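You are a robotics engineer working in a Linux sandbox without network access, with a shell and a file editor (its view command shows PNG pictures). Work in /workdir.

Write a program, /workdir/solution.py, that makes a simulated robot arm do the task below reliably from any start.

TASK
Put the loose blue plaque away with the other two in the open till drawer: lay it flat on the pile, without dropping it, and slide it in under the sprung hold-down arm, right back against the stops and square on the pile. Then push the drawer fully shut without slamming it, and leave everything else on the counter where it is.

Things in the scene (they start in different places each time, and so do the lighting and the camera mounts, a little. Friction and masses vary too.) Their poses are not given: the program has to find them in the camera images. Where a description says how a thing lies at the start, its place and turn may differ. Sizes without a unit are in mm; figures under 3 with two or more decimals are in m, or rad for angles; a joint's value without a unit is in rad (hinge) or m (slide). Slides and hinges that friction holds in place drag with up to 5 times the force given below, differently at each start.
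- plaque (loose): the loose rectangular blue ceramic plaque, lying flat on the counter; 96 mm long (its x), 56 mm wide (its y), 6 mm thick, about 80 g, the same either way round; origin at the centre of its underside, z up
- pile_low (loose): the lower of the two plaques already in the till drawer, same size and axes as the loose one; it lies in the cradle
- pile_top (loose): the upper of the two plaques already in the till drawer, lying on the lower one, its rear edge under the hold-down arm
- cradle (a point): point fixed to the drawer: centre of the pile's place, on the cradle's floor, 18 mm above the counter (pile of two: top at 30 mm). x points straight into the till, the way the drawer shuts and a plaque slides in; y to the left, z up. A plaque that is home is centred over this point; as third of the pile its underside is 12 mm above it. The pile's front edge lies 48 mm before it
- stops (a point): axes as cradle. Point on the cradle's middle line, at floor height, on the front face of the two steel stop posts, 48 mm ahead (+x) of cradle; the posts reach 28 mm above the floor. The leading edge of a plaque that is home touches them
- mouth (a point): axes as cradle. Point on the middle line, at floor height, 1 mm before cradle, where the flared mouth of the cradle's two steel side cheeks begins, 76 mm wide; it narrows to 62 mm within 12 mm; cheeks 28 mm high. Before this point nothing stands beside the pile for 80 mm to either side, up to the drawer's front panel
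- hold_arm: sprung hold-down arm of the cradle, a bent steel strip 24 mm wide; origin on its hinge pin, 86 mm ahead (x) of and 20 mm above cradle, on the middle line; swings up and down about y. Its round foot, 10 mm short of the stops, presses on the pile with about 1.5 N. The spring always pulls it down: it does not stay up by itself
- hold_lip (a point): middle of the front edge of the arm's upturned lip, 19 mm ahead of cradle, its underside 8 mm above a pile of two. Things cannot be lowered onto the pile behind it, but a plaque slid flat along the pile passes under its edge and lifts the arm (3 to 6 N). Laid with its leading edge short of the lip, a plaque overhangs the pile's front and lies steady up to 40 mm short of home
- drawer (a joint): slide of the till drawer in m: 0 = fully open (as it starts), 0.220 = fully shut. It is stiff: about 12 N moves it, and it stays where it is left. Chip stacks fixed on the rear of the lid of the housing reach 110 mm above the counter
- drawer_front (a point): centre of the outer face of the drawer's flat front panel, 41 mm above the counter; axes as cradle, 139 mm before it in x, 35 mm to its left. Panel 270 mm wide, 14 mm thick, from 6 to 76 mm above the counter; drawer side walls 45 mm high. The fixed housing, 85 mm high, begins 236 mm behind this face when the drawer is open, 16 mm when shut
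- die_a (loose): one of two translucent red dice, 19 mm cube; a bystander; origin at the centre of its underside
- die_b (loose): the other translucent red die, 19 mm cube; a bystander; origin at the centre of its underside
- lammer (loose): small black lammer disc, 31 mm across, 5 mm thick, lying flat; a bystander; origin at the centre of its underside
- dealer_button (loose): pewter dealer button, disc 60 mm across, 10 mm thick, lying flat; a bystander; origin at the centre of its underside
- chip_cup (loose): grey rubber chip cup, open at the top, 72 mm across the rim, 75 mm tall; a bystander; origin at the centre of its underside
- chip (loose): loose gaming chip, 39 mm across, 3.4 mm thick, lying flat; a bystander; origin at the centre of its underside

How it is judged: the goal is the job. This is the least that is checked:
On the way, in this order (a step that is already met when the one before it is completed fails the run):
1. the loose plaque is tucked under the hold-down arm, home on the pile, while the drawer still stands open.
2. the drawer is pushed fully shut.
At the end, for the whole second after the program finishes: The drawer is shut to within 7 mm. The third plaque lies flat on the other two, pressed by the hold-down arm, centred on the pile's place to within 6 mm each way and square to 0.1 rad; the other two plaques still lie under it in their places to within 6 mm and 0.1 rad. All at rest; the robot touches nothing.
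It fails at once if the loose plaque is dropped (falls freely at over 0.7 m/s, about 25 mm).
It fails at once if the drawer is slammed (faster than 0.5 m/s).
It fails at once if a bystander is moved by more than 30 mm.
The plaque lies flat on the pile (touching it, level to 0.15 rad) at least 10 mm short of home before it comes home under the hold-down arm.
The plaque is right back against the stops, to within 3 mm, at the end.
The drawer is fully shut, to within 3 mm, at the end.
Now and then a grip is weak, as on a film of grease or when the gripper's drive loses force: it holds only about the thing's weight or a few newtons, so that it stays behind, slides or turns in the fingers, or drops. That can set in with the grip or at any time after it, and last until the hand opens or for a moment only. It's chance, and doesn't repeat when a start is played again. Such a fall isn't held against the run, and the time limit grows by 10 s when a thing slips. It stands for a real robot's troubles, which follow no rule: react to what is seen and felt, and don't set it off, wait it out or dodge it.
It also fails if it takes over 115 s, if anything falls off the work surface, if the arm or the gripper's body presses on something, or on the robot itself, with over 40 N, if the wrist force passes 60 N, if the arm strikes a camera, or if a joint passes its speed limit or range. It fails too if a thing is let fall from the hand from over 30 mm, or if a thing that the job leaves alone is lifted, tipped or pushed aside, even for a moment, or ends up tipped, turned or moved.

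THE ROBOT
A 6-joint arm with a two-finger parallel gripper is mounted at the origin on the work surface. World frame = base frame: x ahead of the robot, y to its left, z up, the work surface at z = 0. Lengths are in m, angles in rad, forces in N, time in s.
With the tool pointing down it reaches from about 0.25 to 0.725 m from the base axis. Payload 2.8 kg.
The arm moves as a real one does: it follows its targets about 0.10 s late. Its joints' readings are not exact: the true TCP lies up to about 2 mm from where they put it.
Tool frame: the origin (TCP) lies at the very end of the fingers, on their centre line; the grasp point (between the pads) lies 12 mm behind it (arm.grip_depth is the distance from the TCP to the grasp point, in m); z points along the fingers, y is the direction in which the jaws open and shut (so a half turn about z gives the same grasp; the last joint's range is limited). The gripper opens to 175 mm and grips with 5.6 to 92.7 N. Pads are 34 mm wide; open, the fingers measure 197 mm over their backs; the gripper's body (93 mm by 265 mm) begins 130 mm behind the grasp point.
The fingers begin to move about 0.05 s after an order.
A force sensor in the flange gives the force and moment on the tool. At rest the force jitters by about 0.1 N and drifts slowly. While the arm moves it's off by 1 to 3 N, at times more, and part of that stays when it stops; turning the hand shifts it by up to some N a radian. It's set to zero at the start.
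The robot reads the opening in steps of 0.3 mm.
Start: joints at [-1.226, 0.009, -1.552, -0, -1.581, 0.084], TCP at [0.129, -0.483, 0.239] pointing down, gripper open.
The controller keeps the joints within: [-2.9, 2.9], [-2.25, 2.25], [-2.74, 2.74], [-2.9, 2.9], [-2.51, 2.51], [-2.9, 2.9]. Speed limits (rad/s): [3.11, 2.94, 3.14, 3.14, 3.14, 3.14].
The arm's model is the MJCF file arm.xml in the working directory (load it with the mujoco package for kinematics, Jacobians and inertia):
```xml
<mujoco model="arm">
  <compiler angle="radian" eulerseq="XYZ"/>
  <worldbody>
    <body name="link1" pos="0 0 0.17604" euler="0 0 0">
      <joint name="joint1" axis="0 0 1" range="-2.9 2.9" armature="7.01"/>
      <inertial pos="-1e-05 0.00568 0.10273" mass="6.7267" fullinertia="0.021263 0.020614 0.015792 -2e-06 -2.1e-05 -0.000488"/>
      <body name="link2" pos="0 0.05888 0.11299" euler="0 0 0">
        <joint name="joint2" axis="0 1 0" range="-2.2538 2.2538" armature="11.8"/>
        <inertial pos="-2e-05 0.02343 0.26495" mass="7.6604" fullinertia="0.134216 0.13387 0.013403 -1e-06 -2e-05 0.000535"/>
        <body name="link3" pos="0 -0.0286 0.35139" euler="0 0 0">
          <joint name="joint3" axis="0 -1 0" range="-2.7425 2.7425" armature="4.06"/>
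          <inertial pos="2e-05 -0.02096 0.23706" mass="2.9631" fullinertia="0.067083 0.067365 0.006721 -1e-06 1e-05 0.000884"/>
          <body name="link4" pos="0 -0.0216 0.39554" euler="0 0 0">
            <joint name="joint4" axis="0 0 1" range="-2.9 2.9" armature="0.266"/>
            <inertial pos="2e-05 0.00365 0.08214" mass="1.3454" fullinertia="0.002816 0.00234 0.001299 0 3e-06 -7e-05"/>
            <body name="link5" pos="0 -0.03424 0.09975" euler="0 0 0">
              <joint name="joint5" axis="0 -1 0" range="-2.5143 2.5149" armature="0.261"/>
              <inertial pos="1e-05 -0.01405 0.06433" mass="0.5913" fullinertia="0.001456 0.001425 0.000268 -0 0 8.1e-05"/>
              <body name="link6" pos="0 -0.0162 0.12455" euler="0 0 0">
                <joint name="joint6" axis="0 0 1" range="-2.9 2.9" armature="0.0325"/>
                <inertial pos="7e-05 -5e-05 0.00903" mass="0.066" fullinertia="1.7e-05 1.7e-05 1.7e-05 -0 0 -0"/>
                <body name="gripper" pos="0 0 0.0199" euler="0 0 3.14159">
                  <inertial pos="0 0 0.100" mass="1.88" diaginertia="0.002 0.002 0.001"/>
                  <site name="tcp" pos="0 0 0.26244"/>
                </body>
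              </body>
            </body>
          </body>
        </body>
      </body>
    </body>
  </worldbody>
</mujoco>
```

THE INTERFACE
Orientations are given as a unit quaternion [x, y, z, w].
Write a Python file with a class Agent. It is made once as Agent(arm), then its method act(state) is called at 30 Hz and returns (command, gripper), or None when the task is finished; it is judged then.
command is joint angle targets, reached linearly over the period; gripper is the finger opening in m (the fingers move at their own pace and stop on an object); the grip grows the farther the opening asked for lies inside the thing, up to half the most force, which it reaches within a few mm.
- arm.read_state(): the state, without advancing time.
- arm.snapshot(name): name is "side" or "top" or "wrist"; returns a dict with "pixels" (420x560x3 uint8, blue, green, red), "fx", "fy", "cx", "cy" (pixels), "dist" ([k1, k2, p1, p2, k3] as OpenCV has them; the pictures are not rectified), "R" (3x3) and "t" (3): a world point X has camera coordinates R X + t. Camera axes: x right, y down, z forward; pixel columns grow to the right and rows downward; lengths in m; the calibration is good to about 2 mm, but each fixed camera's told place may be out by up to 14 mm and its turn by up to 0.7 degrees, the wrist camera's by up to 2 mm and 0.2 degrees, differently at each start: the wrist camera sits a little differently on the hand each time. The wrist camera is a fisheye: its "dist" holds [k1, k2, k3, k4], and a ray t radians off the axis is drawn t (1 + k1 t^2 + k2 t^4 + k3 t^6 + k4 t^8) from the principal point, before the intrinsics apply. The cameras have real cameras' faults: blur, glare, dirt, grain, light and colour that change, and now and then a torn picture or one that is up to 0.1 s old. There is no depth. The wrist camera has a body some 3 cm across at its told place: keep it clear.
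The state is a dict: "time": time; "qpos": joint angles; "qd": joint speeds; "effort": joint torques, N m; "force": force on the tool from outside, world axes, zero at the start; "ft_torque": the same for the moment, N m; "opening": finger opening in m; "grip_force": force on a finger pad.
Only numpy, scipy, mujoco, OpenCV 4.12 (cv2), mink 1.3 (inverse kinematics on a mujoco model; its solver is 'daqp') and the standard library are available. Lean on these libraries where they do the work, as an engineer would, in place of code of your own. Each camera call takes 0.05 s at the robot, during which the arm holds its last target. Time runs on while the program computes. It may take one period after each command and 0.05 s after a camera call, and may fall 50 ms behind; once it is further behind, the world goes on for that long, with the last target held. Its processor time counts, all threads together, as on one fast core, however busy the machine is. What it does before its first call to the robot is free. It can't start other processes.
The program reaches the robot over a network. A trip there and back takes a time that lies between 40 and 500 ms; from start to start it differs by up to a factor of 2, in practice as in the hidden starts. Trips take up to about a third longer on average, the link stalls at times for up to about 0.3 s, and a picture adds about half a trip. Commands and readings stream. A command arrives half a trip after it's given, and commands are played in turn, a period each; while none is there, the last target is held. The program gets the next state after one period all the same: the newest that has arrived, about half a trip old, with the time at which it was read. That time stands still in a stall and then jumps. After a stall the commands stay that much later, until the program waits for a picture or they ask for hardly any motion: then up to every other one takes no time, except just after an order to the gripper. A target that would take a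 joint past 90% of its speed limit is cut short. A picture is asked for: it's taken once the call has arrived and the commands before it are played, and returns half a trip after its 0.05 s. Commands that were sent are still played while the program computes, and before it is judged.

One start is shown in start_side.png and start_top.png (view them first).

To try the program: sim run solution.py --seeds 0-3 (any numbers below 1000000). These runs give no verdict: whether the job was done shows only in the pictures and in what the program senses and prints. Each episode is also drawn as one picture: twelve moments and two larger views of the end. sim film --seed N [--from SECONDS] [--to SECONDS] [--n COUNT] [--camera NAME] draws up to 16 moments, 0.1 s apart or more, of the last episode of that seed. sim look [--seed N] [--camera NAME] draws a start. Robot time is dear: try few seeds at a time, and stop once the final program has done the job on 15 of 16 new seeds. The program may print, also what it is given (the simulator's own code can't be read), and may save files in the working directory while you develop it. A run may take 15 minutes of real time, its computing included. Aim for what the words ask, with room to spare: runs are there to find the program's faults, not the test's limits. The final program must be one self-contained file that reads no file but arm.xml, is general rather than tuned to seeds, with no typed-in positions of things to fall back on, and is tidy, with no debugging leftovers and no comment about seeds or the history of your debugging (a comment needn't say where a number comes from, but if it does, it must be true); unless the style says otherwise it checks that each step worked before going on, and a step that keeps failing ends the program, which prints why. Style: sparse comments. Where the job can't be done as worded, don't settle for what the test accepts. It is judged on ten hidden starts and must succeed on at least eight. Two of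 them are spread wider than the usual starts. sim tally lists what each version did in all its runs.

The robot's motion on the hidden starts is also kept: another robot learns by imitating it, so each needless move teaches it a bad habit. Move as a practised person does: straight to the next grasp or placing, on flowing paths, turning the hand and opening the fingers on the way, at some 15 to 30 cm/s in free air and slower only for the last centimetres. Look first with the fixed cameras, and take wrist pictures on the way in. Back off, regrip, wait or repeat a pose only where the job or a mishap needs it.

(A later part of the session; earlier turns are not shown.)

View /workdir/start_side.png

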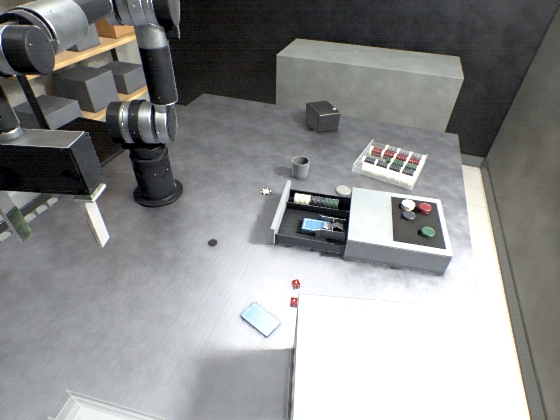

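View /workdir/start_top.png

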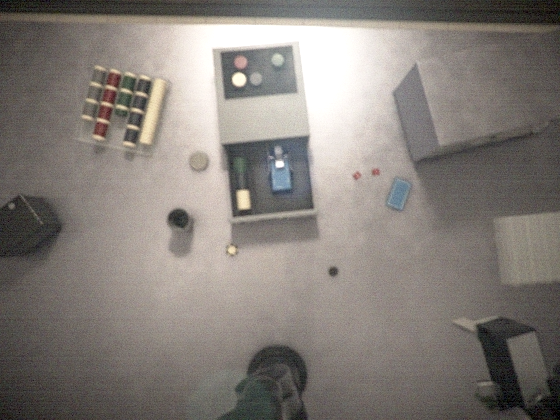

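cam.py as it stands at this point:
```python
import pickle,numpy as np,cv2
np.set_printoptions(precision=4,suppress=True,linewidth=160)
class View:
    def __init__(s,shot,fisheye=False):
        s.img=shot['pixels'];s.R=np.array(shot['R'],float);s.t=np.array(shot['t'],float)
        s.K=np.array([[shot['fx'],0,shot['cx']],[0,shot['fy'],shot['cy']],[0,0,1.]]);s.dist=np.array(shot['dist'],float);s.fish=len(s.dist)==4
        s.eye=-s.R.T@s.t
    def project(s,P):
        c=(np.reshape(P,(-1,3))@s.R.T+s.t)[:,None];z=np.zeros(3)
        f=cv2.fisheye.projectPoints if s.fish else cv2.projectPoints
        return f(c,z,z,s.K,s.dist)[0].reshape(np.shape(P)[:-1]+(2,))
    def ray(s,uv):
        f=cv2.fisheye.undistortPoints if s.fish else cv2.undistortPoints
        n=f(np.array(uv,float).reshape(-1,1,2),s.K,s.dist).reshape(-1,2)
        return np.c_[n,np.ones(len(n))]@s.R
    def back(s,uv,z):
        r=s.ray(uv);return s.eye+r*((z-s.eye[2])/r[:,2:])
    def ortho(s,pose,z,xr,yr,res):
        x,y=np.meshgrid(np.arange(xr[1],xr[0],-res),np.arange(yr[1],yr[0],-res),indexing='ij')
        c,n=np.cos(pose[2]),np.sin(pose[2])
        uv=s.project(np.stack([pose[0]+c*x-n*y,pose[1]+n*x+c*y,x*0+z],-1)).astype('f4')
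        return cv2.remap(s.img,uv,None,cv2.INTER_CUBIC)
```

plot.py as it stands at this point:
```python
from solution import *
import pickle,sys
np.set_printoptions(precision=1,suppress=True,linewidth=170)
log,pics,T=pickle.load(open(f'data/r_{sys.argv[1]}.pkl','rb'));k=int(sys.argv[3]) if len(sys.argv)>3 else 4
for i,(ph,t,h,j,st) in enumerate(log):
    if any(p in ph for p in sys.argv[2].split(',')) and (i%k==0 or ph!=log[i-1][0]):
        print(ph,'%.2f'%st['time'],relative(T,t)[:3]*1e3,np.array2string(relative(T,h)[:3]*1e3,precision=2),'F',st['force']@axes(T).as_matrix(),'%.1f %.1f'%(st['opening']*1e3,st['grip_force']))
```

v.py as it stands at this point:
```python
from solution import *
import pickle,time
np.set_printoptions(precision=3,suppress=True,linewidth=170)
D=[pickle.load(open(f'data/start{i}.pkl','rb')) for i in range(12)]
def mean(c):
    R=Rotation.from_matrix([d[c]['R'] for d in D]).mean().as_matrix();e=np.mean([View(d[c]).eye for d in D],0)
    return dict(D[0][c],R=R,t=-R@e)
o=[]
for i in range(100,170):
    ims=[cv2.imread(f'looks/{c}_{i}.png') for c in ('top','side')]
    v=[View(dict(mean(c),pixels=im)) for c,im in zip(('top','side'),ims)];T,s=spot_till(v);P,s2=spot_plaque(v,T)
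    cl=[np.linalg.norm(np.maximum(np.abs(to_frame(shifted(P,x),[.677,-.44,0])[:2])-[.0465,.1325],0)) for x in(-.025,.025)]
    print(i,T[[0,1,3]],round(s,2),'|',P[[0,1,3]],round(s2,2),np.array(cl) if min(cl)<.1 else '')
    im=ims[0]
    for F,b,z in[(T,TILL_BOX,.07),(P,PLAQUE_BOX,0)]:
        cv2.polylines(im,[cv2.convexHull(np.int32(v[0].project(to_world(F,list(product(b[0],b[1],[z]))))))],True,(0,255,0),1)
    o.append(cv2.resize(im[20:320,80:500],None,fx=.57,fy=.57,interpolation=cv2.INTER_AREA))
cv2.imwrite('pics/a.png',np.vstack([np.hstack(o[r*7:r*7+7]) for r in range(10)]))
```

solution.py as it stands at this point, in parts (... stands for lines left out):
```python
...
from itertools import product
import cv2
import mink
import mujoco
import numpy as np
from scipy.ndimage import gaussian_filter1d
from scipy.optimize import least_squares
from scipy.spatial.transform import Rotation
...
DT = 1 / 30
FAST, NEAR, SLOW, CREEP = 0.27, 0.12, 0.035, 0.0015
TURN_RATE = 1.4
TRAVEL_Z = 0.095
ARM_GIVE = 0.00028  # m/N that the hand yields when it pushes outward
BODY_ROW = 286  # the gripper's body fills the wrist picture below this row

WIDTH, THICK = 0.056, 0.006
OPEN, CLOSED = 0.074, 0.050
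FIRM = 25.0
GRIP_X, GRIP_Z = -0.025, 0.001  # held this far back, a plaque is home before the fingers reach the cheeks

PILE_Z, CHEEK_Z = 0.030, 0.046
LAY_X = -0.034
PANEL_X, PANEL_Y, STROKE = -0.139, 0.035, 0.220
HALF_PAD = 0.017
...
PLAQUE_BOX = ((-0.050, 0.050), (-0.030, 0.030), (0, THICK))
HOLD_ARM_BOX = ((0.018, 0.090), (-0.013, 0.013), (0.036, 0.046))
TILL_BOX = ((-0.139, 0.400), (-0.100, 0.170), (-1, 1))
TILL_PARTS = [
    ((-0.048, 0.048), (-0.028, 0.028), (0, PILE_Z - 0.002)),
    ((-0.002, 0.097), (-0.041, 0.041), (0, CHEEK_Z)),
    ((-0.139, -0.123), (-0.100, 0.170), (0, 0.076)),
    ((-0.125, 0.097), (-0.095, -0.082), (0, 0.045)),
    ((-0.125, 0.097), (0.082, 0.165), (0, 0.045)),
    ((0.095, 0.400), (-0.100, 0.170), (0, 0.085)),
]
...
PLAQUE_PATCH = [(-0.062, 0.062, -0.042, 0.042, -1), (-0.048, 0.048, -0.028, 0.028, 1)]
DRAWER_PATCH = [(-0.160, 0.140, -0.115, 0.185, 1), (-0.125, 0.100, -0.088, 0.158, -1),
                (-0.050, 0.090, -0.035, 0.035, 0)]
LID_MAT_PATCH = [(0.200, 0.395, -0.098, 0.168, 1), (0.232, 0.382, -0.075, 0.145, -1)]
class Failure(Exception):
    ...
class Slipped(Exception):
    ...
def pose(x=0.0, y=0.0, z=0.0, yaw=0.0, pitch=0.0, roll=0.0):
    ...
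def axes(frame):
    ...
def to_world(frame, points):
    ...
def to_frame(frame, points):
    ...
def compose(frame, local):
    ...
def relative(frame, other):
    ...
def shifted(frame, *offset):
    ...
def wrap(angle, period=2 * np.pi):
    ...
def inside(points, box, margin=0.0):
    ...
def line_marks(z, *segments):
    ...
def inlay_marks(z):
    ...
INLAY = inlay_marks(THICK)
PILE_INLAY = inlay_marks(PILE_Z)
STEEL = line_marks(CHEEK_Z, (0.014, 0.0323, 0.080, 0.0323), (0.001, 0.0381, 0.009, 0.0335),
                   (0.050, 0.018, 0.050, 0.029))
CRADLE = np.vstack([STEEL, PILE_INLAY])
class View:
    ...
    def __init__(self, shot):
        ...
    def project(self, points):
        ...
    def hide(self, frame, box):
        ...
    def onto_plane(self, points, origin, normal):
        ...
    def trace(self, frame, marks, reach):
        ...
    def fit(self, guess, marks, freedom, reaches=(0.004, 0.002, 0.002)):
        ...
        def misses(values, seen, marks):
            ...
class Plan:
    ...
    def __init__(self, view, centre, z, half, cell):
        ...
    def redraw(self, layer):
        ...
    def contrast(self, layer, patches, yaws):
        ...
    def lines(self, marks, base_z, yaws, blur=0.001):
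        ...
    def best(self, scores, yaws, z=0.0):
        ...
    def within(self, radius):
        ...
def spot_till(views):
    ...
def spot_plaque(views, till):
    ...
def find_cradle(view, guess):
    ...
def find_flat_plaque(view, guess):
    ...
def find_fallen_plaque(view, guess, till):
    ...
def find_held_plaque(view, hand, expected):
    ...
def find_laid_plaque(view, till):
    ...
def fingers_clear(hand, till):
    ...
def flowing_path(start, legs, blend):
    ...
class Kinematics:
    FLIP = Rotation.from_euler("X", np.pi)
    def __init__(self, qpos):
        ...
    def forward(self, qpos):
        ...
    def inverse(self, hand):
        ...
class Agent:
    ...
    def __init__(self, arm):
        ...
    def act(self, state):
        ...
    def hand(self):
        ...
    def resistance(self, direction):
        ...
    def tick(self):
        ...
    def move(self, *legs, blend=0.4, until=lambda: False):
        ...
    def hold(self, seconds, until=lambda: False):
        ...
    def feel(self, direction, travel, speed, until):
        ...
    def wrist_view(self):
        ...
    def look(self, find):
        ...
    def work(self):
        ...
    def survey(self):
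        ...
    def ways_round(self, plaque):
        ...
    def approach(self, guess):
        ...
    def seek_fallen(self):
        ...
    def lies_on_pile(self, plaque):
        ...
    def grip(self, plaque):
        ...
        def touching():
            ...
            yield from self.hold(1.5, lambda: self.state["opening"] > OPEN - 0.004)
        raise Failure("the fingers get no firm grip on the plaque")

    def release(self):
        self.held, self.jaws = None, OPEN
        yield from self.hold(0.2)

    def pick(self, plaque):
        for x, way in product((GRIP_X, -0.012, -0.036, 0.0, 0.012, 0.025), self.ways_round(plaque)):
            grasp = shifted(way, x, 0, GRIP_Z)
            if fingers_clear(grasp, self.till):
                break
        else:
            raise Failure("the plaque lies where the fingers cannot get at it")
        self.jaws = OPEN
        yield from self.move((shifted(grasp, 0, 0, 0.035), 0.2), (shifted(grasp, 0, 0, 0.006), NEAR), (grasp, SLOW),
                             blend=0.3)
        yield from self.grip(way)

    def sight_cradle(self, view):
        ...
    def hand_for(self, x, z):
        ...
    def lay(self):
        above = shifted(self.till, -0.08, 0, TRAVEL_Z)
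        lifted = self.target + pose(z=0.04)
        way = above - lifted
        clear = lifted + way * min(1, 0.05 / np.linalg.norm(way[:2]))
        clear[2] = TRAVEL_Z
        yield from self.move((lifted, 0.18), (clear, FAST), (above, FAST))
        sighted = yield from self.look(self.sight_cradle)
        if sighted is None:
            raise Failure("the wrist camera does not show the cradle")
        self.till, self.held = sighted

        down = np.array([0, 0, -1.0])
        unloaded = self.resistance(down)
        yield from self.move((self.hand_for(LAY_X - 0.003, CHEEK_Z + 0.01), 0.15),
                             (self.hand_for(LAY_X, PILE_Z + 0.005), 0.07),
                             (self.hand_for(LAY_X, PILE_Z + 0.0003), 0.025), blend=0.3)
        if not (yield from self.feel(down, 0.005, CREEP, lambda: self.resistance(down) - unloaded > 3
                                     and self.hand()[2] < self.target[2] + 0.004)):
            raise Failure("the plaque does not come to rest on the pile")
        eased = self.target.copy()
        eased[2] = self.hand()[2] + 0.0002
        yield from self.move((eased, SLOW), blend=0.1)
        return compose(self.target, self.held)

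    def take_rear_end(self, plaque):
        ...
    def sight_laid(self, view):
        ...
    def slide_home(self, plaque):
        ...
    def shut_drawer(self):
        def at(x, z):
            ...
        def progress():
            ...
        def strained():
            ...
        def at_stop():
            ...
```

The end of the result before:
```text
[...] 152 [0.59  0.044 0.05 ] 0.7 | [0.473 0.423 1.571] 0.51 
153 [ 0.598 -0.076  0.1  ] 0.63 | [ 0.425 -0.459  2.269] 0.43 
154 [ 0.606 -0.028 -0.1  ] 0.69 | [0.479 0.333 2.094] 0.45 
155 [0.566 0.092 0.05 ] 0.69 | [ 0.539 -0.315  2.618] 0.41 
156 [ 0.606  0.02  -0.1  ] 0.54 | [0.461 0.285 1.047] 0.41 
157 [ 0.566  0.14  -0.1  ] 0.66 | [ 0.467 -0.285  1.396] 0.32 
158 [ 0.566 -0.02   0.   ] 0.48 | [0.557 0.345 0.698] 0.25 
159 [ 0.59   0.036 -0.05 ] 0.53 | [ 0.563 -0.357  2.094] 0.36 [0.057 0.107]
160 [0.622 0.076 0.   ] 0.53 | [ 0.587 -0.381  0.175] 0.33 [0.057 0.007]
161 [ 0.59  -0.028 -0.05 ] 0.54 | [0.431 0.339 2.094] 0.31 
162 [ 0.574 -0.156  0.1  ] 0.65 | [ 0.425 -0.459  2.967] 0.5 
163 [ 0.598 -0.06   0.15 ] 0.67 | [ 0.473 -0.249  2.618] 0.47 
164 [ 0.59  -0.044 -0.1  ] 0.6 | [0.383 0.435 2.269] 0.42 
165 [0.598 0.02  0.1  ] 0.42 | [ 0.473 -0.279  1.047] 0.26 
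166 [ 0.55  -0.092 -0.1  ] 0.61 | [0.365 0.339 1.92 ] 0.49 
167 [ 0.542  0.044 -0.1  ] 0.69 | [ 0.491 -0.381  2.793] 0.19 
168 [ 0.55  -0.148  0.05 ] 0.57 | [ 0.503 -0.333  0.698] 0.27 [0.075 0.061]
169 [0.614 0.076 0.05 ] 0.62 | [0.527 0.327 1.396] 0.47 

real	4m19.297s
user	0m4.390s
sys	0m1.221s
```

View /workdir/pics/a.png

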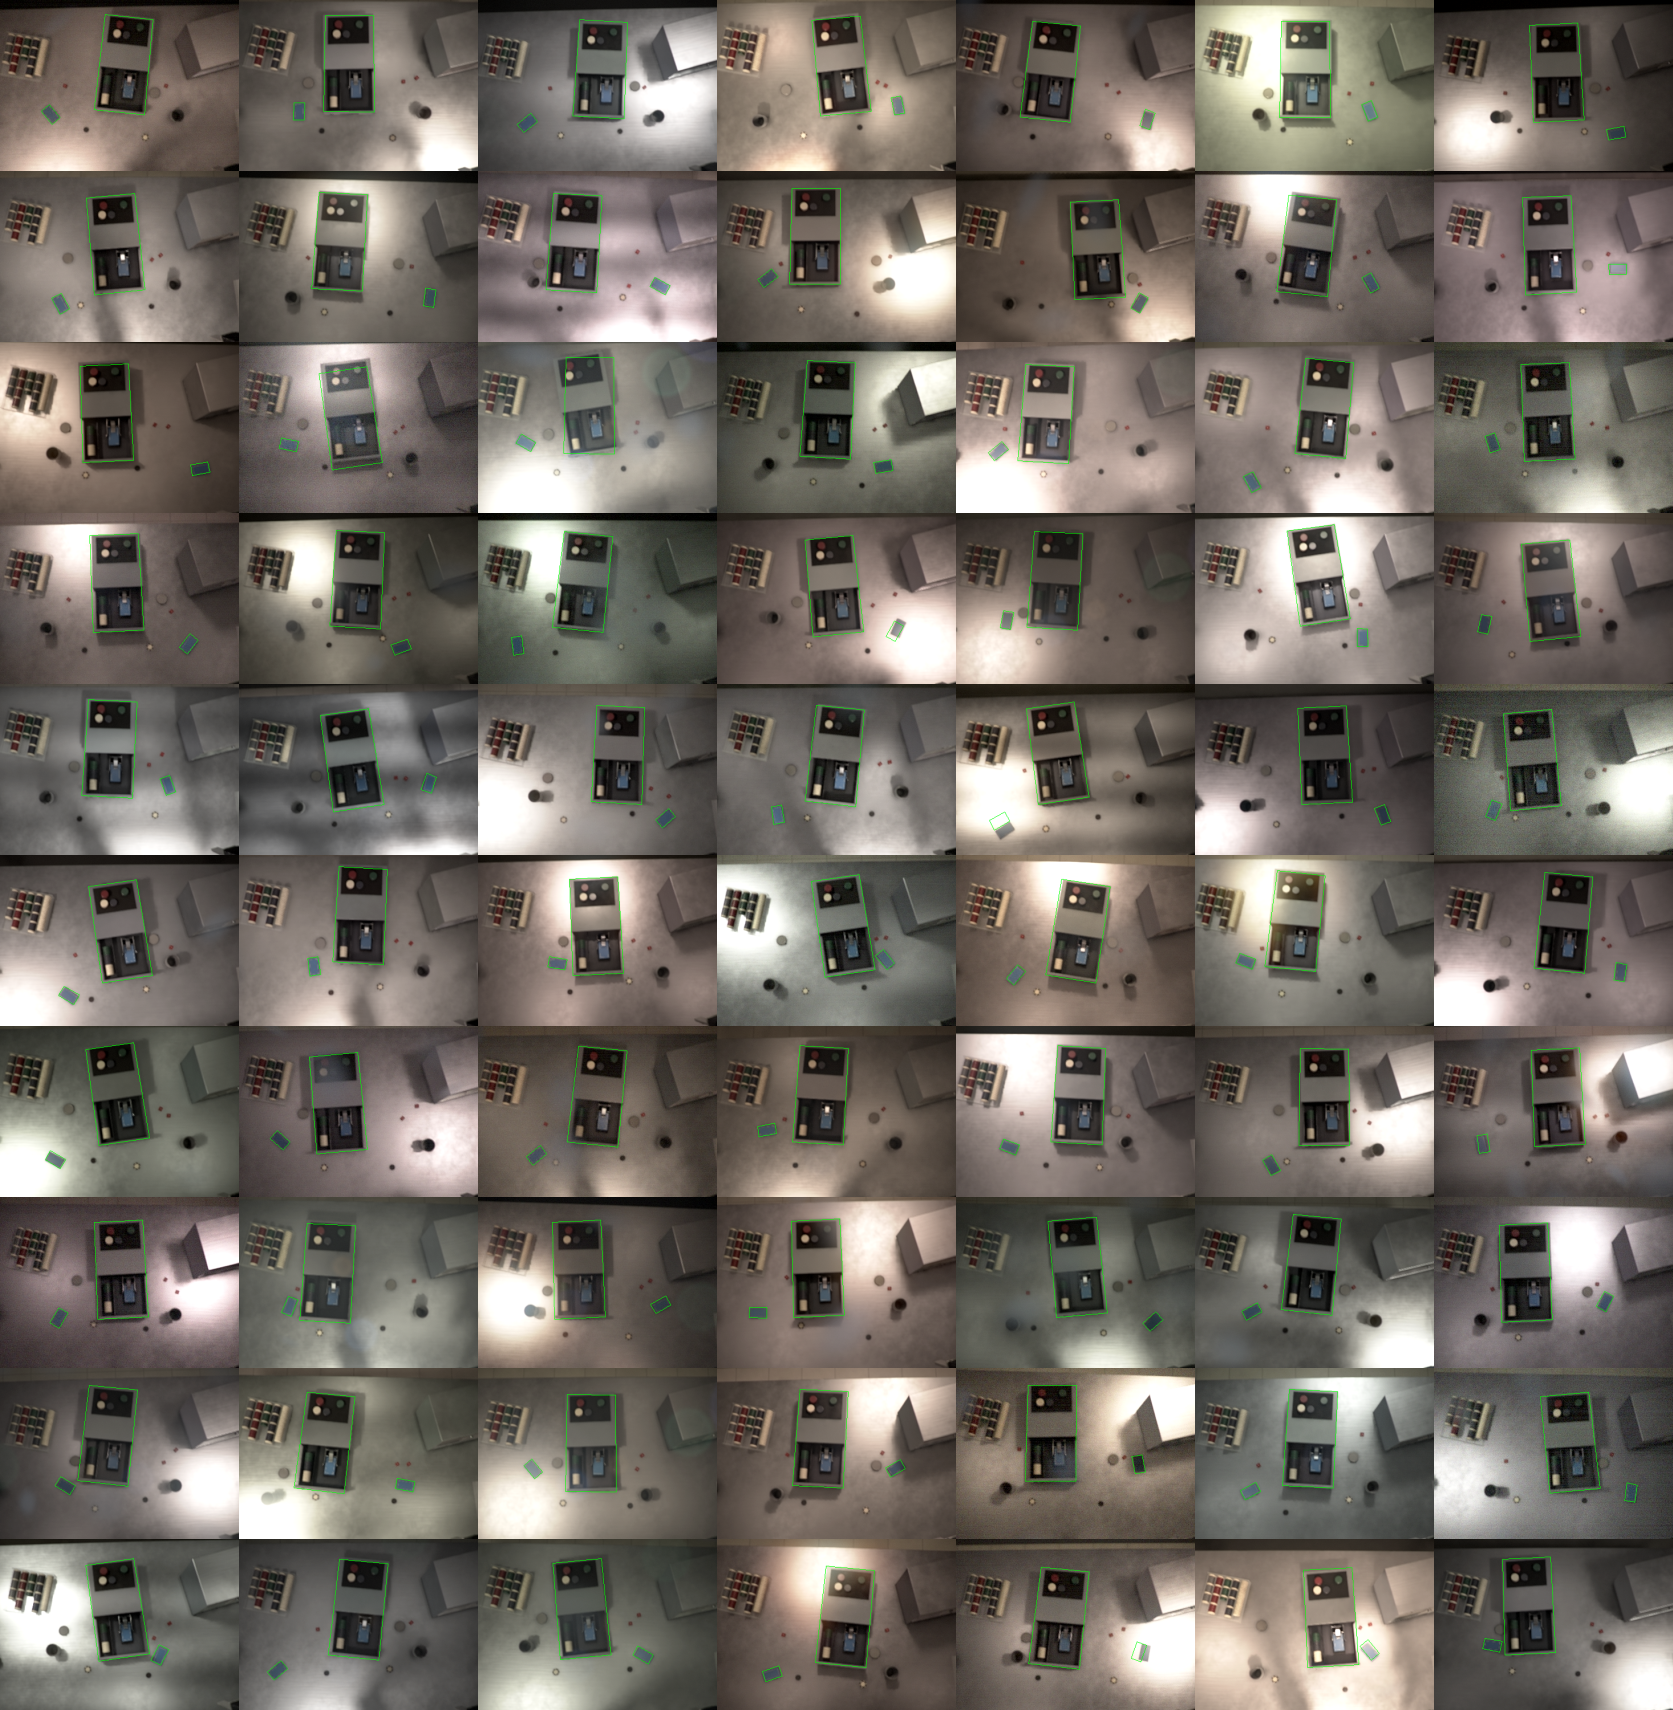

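```bash
cd /workdir; cat > ed.py <<'E'
s=open('solution.py').read()
def rep(a,b):
    global s
    assert s.count(a)==1,(s.count(a),a)
    s=s.replace(a,b);open('solution.py','w').write(s)
E
python - <<'E'
from ed import *
rep("OPEN, CLOSED = 0.074","OPEN, CLOSED = 0.067")
rep('''        yield from self.move((shifted(grasp, 0, 0, 0.035), 0.2), (shifted(grasp, 0, 0, 0.006), NEAR), (grasp, SLOW),
                             blend=0.3)
''','''        yield from self.move((shifted(grasp, 0, 0, self.headroom(grasp)), 0.2), (shifted(grasp, 0, 0, 0.006), NEAR),
                             (grasp, SLOW), blend=0.3)
''')
rep('''    def pick(self''','''    def headroom(self, grasp):
        """How far the hand must keep straight above a grasp: close to the till, until it is over the top."""
        if inside(to_frame(self.till, grasp[:3]), TILL_BOX, 0.12):
            return max(TRAVEL_Z - 0.005 - grasp[2], 0.02)
        return 0.04

    def pick(self''')
rep("pose(z=0.04)","pose(z=self.headroom(self.target))")
rep("clear[2] = TRAVEL_Z","clear[2] = max(TRAVEL_Z, lifted[2])")
E
cat solution.py dev_tail.py > dev.py; for s in 150 163 169 113; do sim run dev.py --seeds $s; done
cat > v.py <<'E'
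from cam import *
log,pics,T=pickle.load(open('data/r_78694.pkl','rb'))
log,pics,_,P=pickle.load(open('data/p1_0.563.pkl','rb'))
g=lambda im:(255*(im/im.max())**.5).astype('u1')
cv2.imwrite('pics/a.png',np.hstack([g(View(pics['w4']).ortho(T[[0,1,3]],z,(-.16,.12),(-.12,.2),.0004)) for z in (.045,.076)]))
E
python v.py
```

View /workdir/pics/a.png

```text
seed 150: ran (23.53 s, 0.57 s of it while the program computed)
  peaks (forces smoothed over 0.04 s; joint_speed as a share of its limit): {'wrist_N': 28.32, 'joint_speed': 0.27}
  printed:
    0.0 spot_till [550. 116.   0. -50.   0.   0.] 0.54
    0.0 spot_plaque [ 491.   351.     0.  2792.5    0.     0. ] 0.42
    6.6 find_flat_plaque [ 500.3  363.3   -0.  -269.1    0.     0. ] 1.0
    11.6 find_held_plaque [24.3  0.1 -2.1 -3.9  7.1  0. ] 1.0
    11.6 find_cradle [561.8 120.9  -1.6 -51.2   0.    0. ] 0.97
    16.3 find_laid_plaque [ 0.2 -0.7 28.8  1.8  0.   0. ] 1.0
    The plaque is home and the drawer is shut.
    data/r_76507.pkl
seed 150 drawn, picture: /workdir/pics/film_21_150.png
1 run
seed 163: ran (20.64 s, 0.57 s of it while the program computed)
  peaks (forces smoothed over 0.04 s; joint_speed as a share of its limit): {'wrist_N': 28.48, 'joint_speed': 0.26}
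  printed:
    0.0 spot_till [582. -44.   0. 100.   0.   0.] 0.67
    0.0 spot_plaque [ 449. -225.    0. 2618.    0.    0.] 0.48
    4.4 find_flat_plaque [ 444.1 -232.5   -0.  -442.2    0.     0. ] 1.0
    8.8 find_held_plaque [24.3  0.5 -2.3 -2.   9.2  0. ] 0.99
    8.8 find_cradle [579.7 -43.6  -1.5  92.7   0.    0. ] 0.95
    13.3 find_laid_plaque [ 0.2 -0.8 29.2  5.8  0.   0. ] 1.0
    The plaque is home and the drawer is shut.
    data/r_36661.pkl
seed 163 drawn, picture: /workdir/pics/film_22_163.png
1 run
seed 169: ran (23.94 s, 0.55 s of it while the program computed)
  peaks (forces smoothed over 0.04 s; joint_speed as a share of its limit): {'wrist_N': 27.61, 'joint_speed': 0.57}
  printed:
    0.0 spot_till [614.  84.   0.  50.   0.   0.] 0.64
    0.0 spot_plaque [ 527.   333.     0.  1396.3    0.     0. ] 0.47
    6.7 find_flat_plaque [  537.8   329.6    -0.  -1665.2     0.      0. ] 1.0
    11.9 find_held_plaque [ 25.5   1.   -0.2 -20.6   7.8  -0. ] 1.0
    11.9 find_cradle [623.3  77.7   0.6  60.1   0.    0. ] 1.0
    16.6 find_laid_plaque [ 0.1 -1.  30.2  1.9  0.   0. ] 1.0
    The plaque is home and the drawer is shut.
    data/r_43077.pkl
seed 169 drawn, picture: /workdir/pics/film_23_169.png
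1 run
seed 113: ran (20.31 s, 0.57 s of it while the program computed)
  peaks (forces smoothed over 0.04 s; joint_speed as a share of its limit): {'wrist_N': 23.74, 'joint_speed': 0.26}
  printed:
    0.0 spot_till [590.  -4.   0.   0.   0.   0.] 0.73
    0.0 spot_plaque [ 581.  -381.     0.  1570.8    0.     0. ] 0.33
    4.6 find_flat_plaque [  584.9  -374.3    -0.  -1577.2     0.      0. ] 1.0
    9.2 find_held_plaque [24.2 -0.  -0.7  1.9  4.6  0. ] 1.0
    9.2 find_cradle [583.8 -16.1   1.4  31.    0.    0. ] 1.0
    13.6 find_laid_plaque [ 0.3 -0.9 30.2  0.9  0.   0. ] 0.89
    The plaque is home and the drawer is shut.
    data/r_27988.pkl
seed 113 drawn, picture: /workdir/pics/film_24_113.png
1 run
```

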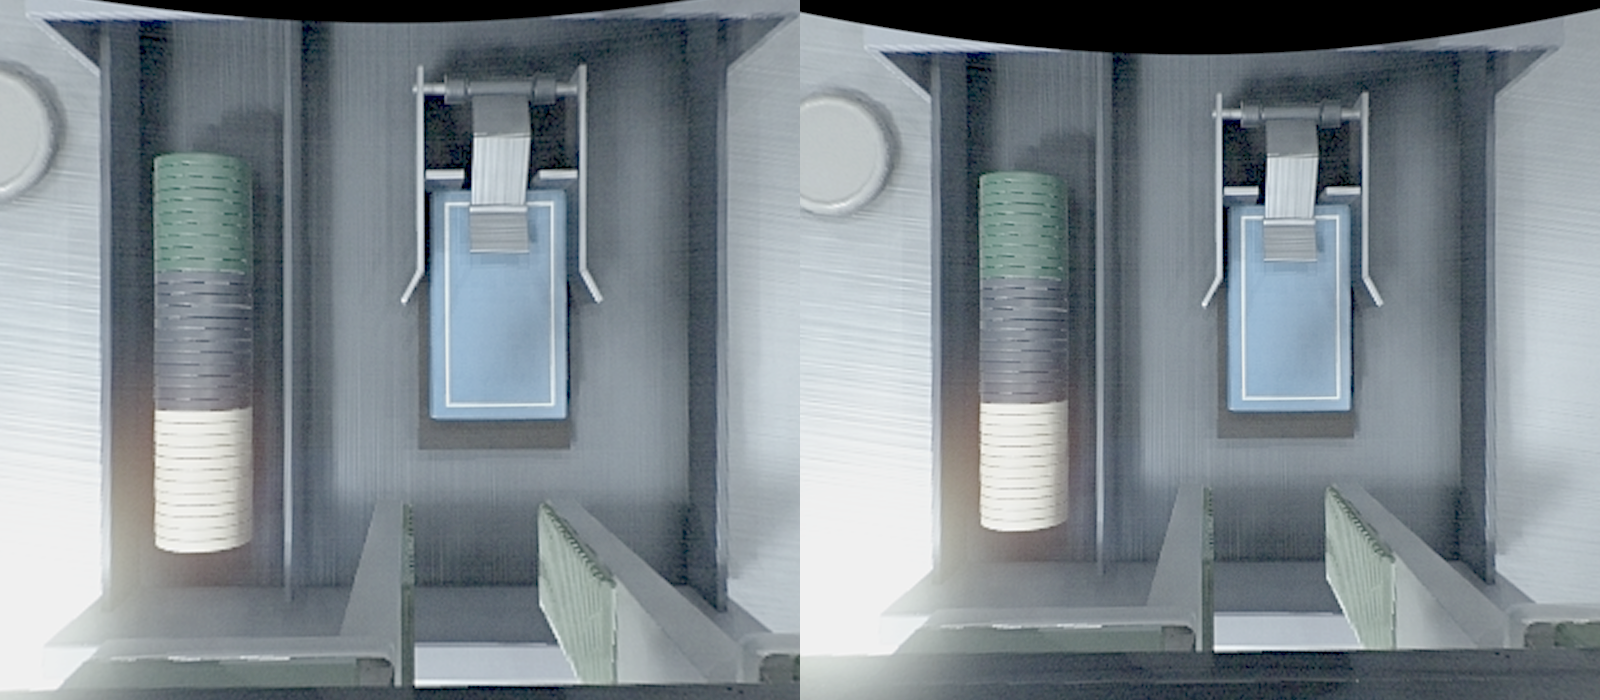

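```bash
cd /workdir; python plot.py 76507 lay/feel,slide,shut_drawer/feel 4; python plot.py 43077 grip,lay/feel,slide,shut_drawer/feel 4
cat > mkfault.sh <<'E'
# phase, ticks after the phase first starts, duration in ticks (or until the hand opens), seed
cat solution.py dev_tail.py > fault.py
cat >> fault.py <<EOF
def _fault(s, r):
    if not hasattr(s, 'n'):
        if s.phase().startswith('$1'): s.n = 0
        return r
    s.n += 1
    if s.n > $2 and r[1] > CLOSED: s.n = 10**6
    if $2 < s.n <= $2 + $3: return r[0], 0.0563
    return r
Agent.fault = _fault
EOF
sim run fault.py --seeds $4 | grep -v -e spot_ -e '1 run'
E
sh mkfault.sh lay/move 24 12 10; sh mkfault.sh lay/look 0 12 11; sh mkfault.sh lay/look 12 12 4;  sh mkfault.sh slide_home 6 100 5; sh mkfault.sh lay/move 45 12 7; sh mkfault.sh lay/move 24 2 8
```

```text
lay/feel 12.75 [-57.5  -0.5  31.2] [-63.09   0.28  52.14] F [-1.4  0.5 -1.1] 55.4 46.3
lay/feel 12.78 [-57.5  -0.5  31.2] [-62.04   0.24  49.57] F [-1.   0.  -0.7] 55.4 46.3
lay/feel 12.92 [-57.5  -0.5  31. ] [-57.69   0.65  43.77] F [-2.   0.1  0.2] 55.4 46.3
lay/feel 13.03 [-57.5  -0.5  30.8] [-56.45   0.42  38.01] F [-2.4 -0.3 -1.3] 55.4 46.3
lay/feel 13.18 [-57.5  -0.5  30.6] [-57.2   -0.25  32.76] F [-1.9  0.2 -1.4] 55.4 46.3
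lay/feel 13.32 [-57.5  -0.5  30.4] [-57.23  -0.33  31.71] F [-2.1  0.5 -1.2] 55.4 46.3
lay/feel 13.45 [-57.5  -0.5  30.2] [-57.15  -0.33  31.62] F [-1.9  0.7 -0.9] 55.4 46.3
slide_home/move 13.72 [-57.4  -0.5  31.5] [-57.24  -0.39  31.23] F [-3.4  1.   4.9] 55.4 46.3
slide_home/move 13.85 [-54.4  -0.5  31.5] [-57.24  -0.38  31.18] F [-4.2  1.4  8. ] 55.4 46.3
slide_home/move 13.98 [-48.5  -0.5  31.7] [-57.24  -0.39  31.16] F [-4.9  1.   9.6] 55.4 46.3
slide_home/move 14.11 [-42.5  -0.5  31.8] [-57.24  -0.38  31.14] F [-4.9  1.1 11.1] 55.4 46.3
slide_home/move 14.25 [-36.5  -0.5  31.9] [-57.24  -0.39  31.13] F [-5.1  1.  11.5] 55.4 46.3
slide_home/move 14.38 [-30.5  -0.5  32. ] [-57.24  -0.4   31.12] F [-5.9  2.  12.8] 55.4 46.3
slide_home/move 14.51 [-25.9  -0.6  32.1] [-54.33  -0.56  31.16] F [-6.5 -0.4 10.6] 55.4 46.3
slide_home/move 14.64 [-23.8  -0.6  32.2] [-48.28  -0.65  31.17] F [-6.2  0.  12.4] 55.4 46.3
slide_home/move 14.78 [-21.9  -0.6  32.3] [-42.64  -0.91  31.17] F [-8.8 -0.3 14.3] 55.4 46.3
slide_home/move 14.92 [-21.3  -0.6  32.3] [-36.82  -0.96  31.18] F [-9.4 -0.3 13.1] 55.4 46.3
slide_home/hold 14.98 [-21.3  -0.6  32.3] [-33.82  -0.97  31.18] F [-7.4 -0.4 12. ] 55.4 46.3
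slide_home/hold 15.05 [-21.3  -0.6  32.3] [-30.47  -0.85  31.19] F [-6.4  0.3 11. ] 55.4 46.3
slide_home/release/hold 15.12 [-21.3  -0.6  32.3] [-27.96  -0.87  31.18] F [-7.   0.2 12.9] 55.4 46.3
slide_home/release/hold 15.18 [-21.3  -0.6  32.3] [-26.28  -0.91  31.18] F [-7.1 -0.7 12. ] 55.4 46.3
slide_home/look/hold 15.32 [-21.3  -0.6  32.3] [-24.17  -0.91  31.19] F [-6.9  0.1 10.4] 55.4 46.3
slide_home/look 15.45 [-21.3  -0.6  32.3] [-21.3   -0.91  31.98] F [-14.3   4.   15.5] 55.4 46.4
shut_drawer/feel 20.04 [67.7 35.  56.2] [54.43 34.92 54.35] F [-13.5  -1.6   3.6] 67.0 5.8
shut_drawer/feel 20.14 [68.2 35.  56.2] [57.66 34.91 54.38] F [-14.1  -1.2   2. ] 67.0 6.0
shut_drawer/feel 20.26 [68.8 35.  56.2] [60.05 34.91 54.39] F [-14.5  -2.2  -0.5] 67.0 6.1
shut_drawer/feel 20.40 [69.5 35.  56.2] [63.18 34.91 54.39] F [-14.1  -2.4  -0.3] 67.0 6.0
shut_drawer/feel 20.54 [70.2 35.  56.2] [64.15 34.89 54.39] F [-17.    0.6   1.2] 67.0 7.2
shut_drawer/feel 20.68 [70.8 35.  56.2] [64.15 34.89 54.4 ] F [-17.    0.6  -0. ] 67.0 7.2
pick/grip/hold 8.09 [-65.9 281.    1. ] [-66.46 281.71  39.5 ] F [ 1.1 -0.1 -0.4] 67.0 0.0
pick/grip/hold 8.22 [-65.9 281.    1. ] [-66.11 281.46  24.19] F [ 1.9 -0.7 -1.1] 67.0 0.0
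pick/grip/hold 8.36 [-65.9 281.    1. ] [-66.36 280.97   9.73] F [ 0.3  0.4 -2. ] 67.0 0.0
pick/grip/hold 8.47 [-65.9 281.    1. ] [-66.5  280.73   2.85] F [-0.9 -0.  -1.1] 67.0 0.0
pick/grip/hold 8.62 [-65.9 281.    1. ] [-65.9  281.11   1.21] F [ 0.1 -0.2  0.5] 67.0 0.0
pick/grip/hold 8.76 [-65.9 281.    1. ] [-65.8  281.18   1.2 ] F [ 0.4 -0.3  0. ] 55.4 46.2
lay/feel 13.07 [-59.2  -1.9  31.2] [-63.4   -1.21  50.65] F [-3.2 -0.9 -1.7] 55.4 46.2
lay/feel 13.10 [-59.2  -1.9  31.2] [-62.57  -1.48  48.35] F [-3.4 -0.8 -2.7] 55.4 46.2
lay/feel 13.23 [-59.2  -1.9  31. ] [-58.52  -1.31  42.67] F [-3.7 -0.9  0. ] 55.4 46.2
lay/feel 13.36 [-59.2  -1.9  30.8] [-58.08  -1.37  36.73] F [-2.4 -0.6 -2.2] 55.4 46.2
lay/feel 13.50 [-59.2  -1.9  30.6] [-58.86  -1.63  32.47] F [-2.4 -0.4 -0.6] 55.4 46.2
lay/feel 13.62 [-59.2  -1.9  30.4] [-58.91  -1.71  31.7 ] F [-2.7 -0.5 -0.4] 55.4 46.2
lay/feel 13.77 [-59.2  -1.9  30.2] [-58.86  -1.75  31.61] F [-3.  -0.1 -0.4] 55.4 46.2
slide_home/move 14.03 [-59.1  -1.9  31.6] [-58.88  -1.77  31.3 ] F [-4.5  1.5  5.2] 55.4 46.2
slide_home/move 14.17 [-56.1  -1.9  31.6] [-58.88  -1.78  31.24] F [-5.   1.1  7.2] 55.4 46.2
slide_home/move 14.30 [-50.2  -1.9  31.7] [-58.88  -1.78  31.21] F [-5.7  0.9  8.1] 55.4 46.2
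slide_home/move 14.43 [-44.2  -1.9  31.8] [-58.87  -1.78  31.18] F [-6.2  1.  10.1] 55.4 46.2
slide_home/move 14.57 [-38.2  -1.9  32. ] [-58.87  -1.78  31.18] F [-6.   1.2 10.1] 55.4 46.2
slide_home/move 14.70 [-32.2  -1.9  32.1] [-58.86  -1.78  31.13] F [-7.5  1.3 12.2] 55.4 46.2
slide_home/move 14.83 [-27.7  -1.9  32.2] [-54.94  -2.19  31.18] F [-7.8 -1.3  9.3] 55.4 46.2
slide_home/move 14.97 [-25.5  -1.9  32.3] [-48.99  -2.41  31.17] F [-6.8 -1.  10.8] 55.4 46.2
slide_home/move 15.10 [-23.6  -1.9  32.3] [-43.58  -2.49  31.17] F [-9.2 -0.7 11.7] 55.4 46.2
slide_home/move 15.22 [-23.   -1.9  32.4] [-38.13  -2.49  31.18] F [-9.5 -1.  11.2] 55.4 46.2
slide_home/hold 15.30 [-23.   -1.9  32.4] [-34.77  -2.49  31.19] F [-8.1 -0.7 10.9] 55.4 46.2
slide_home/hold 15.36 [-23.   -1.9  32.4] [-31.81  -2.44  31.2 ] F [-6.9 -1.   9.3] 55.4 46.2
slide_home/release/hold 15.43 [-23.   -1.9  32.4] [-29.16  -2.45  31.19] F [-7.4 -0.5 11.4] 55.4 46.2
slide_home/release/hold 15.50 [-23.   -1.9  32.4] [-27.65  -2.45  31.19] F [-7.2 -0.5 10.6] 55.4 46.2
slide_home/look/hold 15.62 [-23.   -1.9  32.4] [-25.88  -2.45  31.21] F [-7.2 -0.6  8.7] 55.4 46.2
slide_home/look 15.77 [-23.   -1.9  32.4] [-23.02  -2.37  32.09] F [-11.1   0.7  11.9] 55.4 46.2
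shut_drawer/feel 20.40 [67.4 35.  56.1] [55.28 36.21 54.38] F [-14.5   2.3   2.7] 67.0 5.8
shut_drawer/feel 20.50 [67.9 35.  56.1] [58.17 36.22 54.41] F [-15.1   1.8   0.5] 67.0 6.0
shut_drawer/feel 20.62 [68.6 35.  56.1] [60.81 36.23 54.42] F [-16.1   1.4  -1.5] 67.0 6.1
shut_drawer/feel 20.75 [69.3 35.  56.1] [63.49 36.24 54.42] F [-15.7   1.3  -1.7] 67.0 6.0
shut_drawer/feel 20.90 [69.9 35.  56.1] [64.57 36.23 54.42] F [-16.    2.8  -0.4] 67.0 6.4
shut_drawer/feel 21.02 [70.6 35.  56.1] [64.56 36.24 54.43] F [-15.9   2.4  -1.6] 67.0 6.4
shut_drawer/feel 21.17 [71.3 35.  56.1] [64.55 36.23 54.44] F [-18.3   1.8   0.3] 67.0 7.6
seed 10: ran (29.25 s, 2.14 s of it while the program computed)
  peaks (forces smoothed over 0.04 s; joint_speed as a share of its limit): {'wrist_N': 25.97, 'joint_speed': 0.26}
  printed:
    6.0 find_flat_plaque [ 480.2  358.2   -0.  1054.9    0.     0. ] 1.0
    The plaque slipped from the fingers; fetching it again.
    11.2 find_flat_plaque [493.6 226.3  -0.  643.3   0.    0. ] 1.0
    11.2 find_fallen_plaque [493.6 226.3  -0.  643.3   0.    0. ] 1.0
    17.5 find_held_plaque [ 24.1   1.6  -2.8 -13.6  11.6   0. ] 1.0
    17.5 find_cradle [ 597.6 -128.4   -1.6 -108.4    0.     0. ] 0.99
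    21.9 find_laid_plaque [ 0.2 -2.3 28.8 -0.8  0.   0. ] 1.0
    The plaque is home and the drawer is shut.
    data/r_55098.pkl
seed 10 drawn, picture: /workdir/pics/film_25_10.png
seed 11: stopped at 19.48 s: the force at the wrist passed 60 N (19.48 s, 2.27 s of it while the program computed)
  peaks (forces smoothed over 0.04 s; joint_speed as a share of its limit): {'wrist_N': 62.67, 'joint_speed': 0.44}
  printed:
    5.7 find_flat_plaque [391.7 434.9  -0.  684.9   0.    0. ] 1.0
    The plaque slipped from the fingers; fetching it again.
    9.4 find_flat_plaque [392.2 432.8  -0.  684.8   0.    0. ] 1.0
    9.4 find_fallen_plaque [392.2 432.8  -0.  684.8   0.    0. ] 1.0
    14.8 find_held_plaque [24.2 -0.3 -2.8  5.2 19.3 -0. ] 1.0
    14.8 find_cradle [ 611.9 -131.3   -1.4 -144.2    0.     0. ] 0.99
    The plaque slipped from the fingers; fetching it again.
    17.2 find_fallen_plaque [ 537.1 -127.6   22.5 3080.   236.7    6.2] 0.95
seed 11 drawn, picture: /workdir/pics/film_26_11.png
seed 4: ran (31.89 s, 2.15 s of it while the program computed)
  peaks (forces smoothed over 0.04 s; joint_speed as a share of its limit): {'wrist_N': 25.49, 'joint_speed': 0.47}
  printed:
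    6.6 find_flat_plaque [  567.    440.7    -0.  -1045.7     0.      0. ] 1.0
    11.2 find_held_plaque [25.3  0.4 -2.4 -2.8  0.6 -0. ] 1.0
    11.2 find_cradle [ 618.    54.    -2.2 -124.6    0.     0. ] 1.0
    The plaque slipped from the fingers; fetching it again.
    14.3 find_fallen_plaque [ 546.6   81.7   20.8 2984.4  237.3    1.9] 0.97
    19.2 find_held_plaque [12.6 -0.  -0.8  1.5 -0.7 -0. ] 1.0
    19.2 find_cradle [ 617.8   54.2   -2.2 -124.7    0.     0. ] 1.0
    25.0 find_laid_plaque [ 0.1  2.4 28.6  9.2  0.   0. ] 1.0
    The plaque is home and the drawer is shut.
    data/r_30696.pkl
seed 4 drawn, picture: /workdir/pics/film_27_4.png
seed 5: ran (23.56 s, 0.66 s of it while the program computed)
  peaks (forces smoothed over 0.04 s; joint_speed as a share of its limit): {'wrist_N': 22.43, 'joint_speed': 0.28}
  printed:
    4.2 find_flat_plaque [ 536.6 -362.7   -0.   551.3    0.     0. ] 1.0
    9.2 find_held_plaque [24.7 -0.  -1.5  1.7 16.1  0. ] 1.0
    9.2 find_cradle [580.9 111.7  -1.2 -70.1   0.    0. ] 0.99
    13.6 find_laid_plaque [-27.2  -0.7  28.6  -1.6   0.    0. ] 1.0
    17.0 find_laid_plaque [ 0.1  2.5 29.3  3.6  0.   0. ] 1.0
    The plaque is home and the drawer is shut.
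    data/r_15762.pkl
seed 5 drawn, picture: /workdir/pics/film_28_5.png
seed 7: ran (16.62 s, 2.16 s of it while the program computed)
  peaks (forces smoothed over 0.04 s; joint_speed as a share of its limit): {'wrist_N': 6.54, 'joint_speed': 0.26}
  printed:
    6.5 find_flat_plaque [ 372.9  343.9    0.  -112.6    0.     0. ] 1.0
    11.4 find_held_plaque [  30.1    1.8   30.4   -0.3 -302.5   -0.3] 0.15
    11.4 find_cradle [565.  -39.4  -0.3 -82.9   0.    0. ] 0.99
    The plaque slipped from the fingers; fetching it again.
    13.5 find_fallen_plaque [ 509.4   21.1   14.8 3062.2   -7.5  132.1] 1.0
    Giving up: the plaque lies where the fingers cannot get at it.
    data/r_72636.pkl
seed 7 drawn, picture: /workdir/pics/film_29_7.png
seed 8: ran (28.93 s, 0.91 s of it while the program computed)
  peaks (forces smoothed over 0.04 s; joint_speed as a share of its limit): {'wrist_N': 27.48, 'joint_speed': 0.27}
  printed:
    6.5 find_flat_plaque [491.8 409.3   0.  384.7   0.    0. ] 1.0
    The plaque slipped from the fingers; fetching it again.
    11.7 find_flat_plaque [495.4 274.5  -0.  -34.4   0.    0. ] 1.0
    11.7 find_fallen_plaque [495.4 274.5  -0.  -34.4   0.    0. ] 1.0
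    16.9 find_held_plaque [24.2  1.  -0.9  0.6  3.   0. ] 1.0
    16.9 find_cradle [605.6 -77.9  -0.4  82.9   0.    0. ] 0.99
    21.6 find_laid_plaque [ 0.1 -1.2 30.6 -1.9  0.   0. ] 1.0
    The plaque is home and the drawer is shut.
    data/r_04224.pkl
seed 8 drawn, picture: /workdir/pics/film_30_8.png
```

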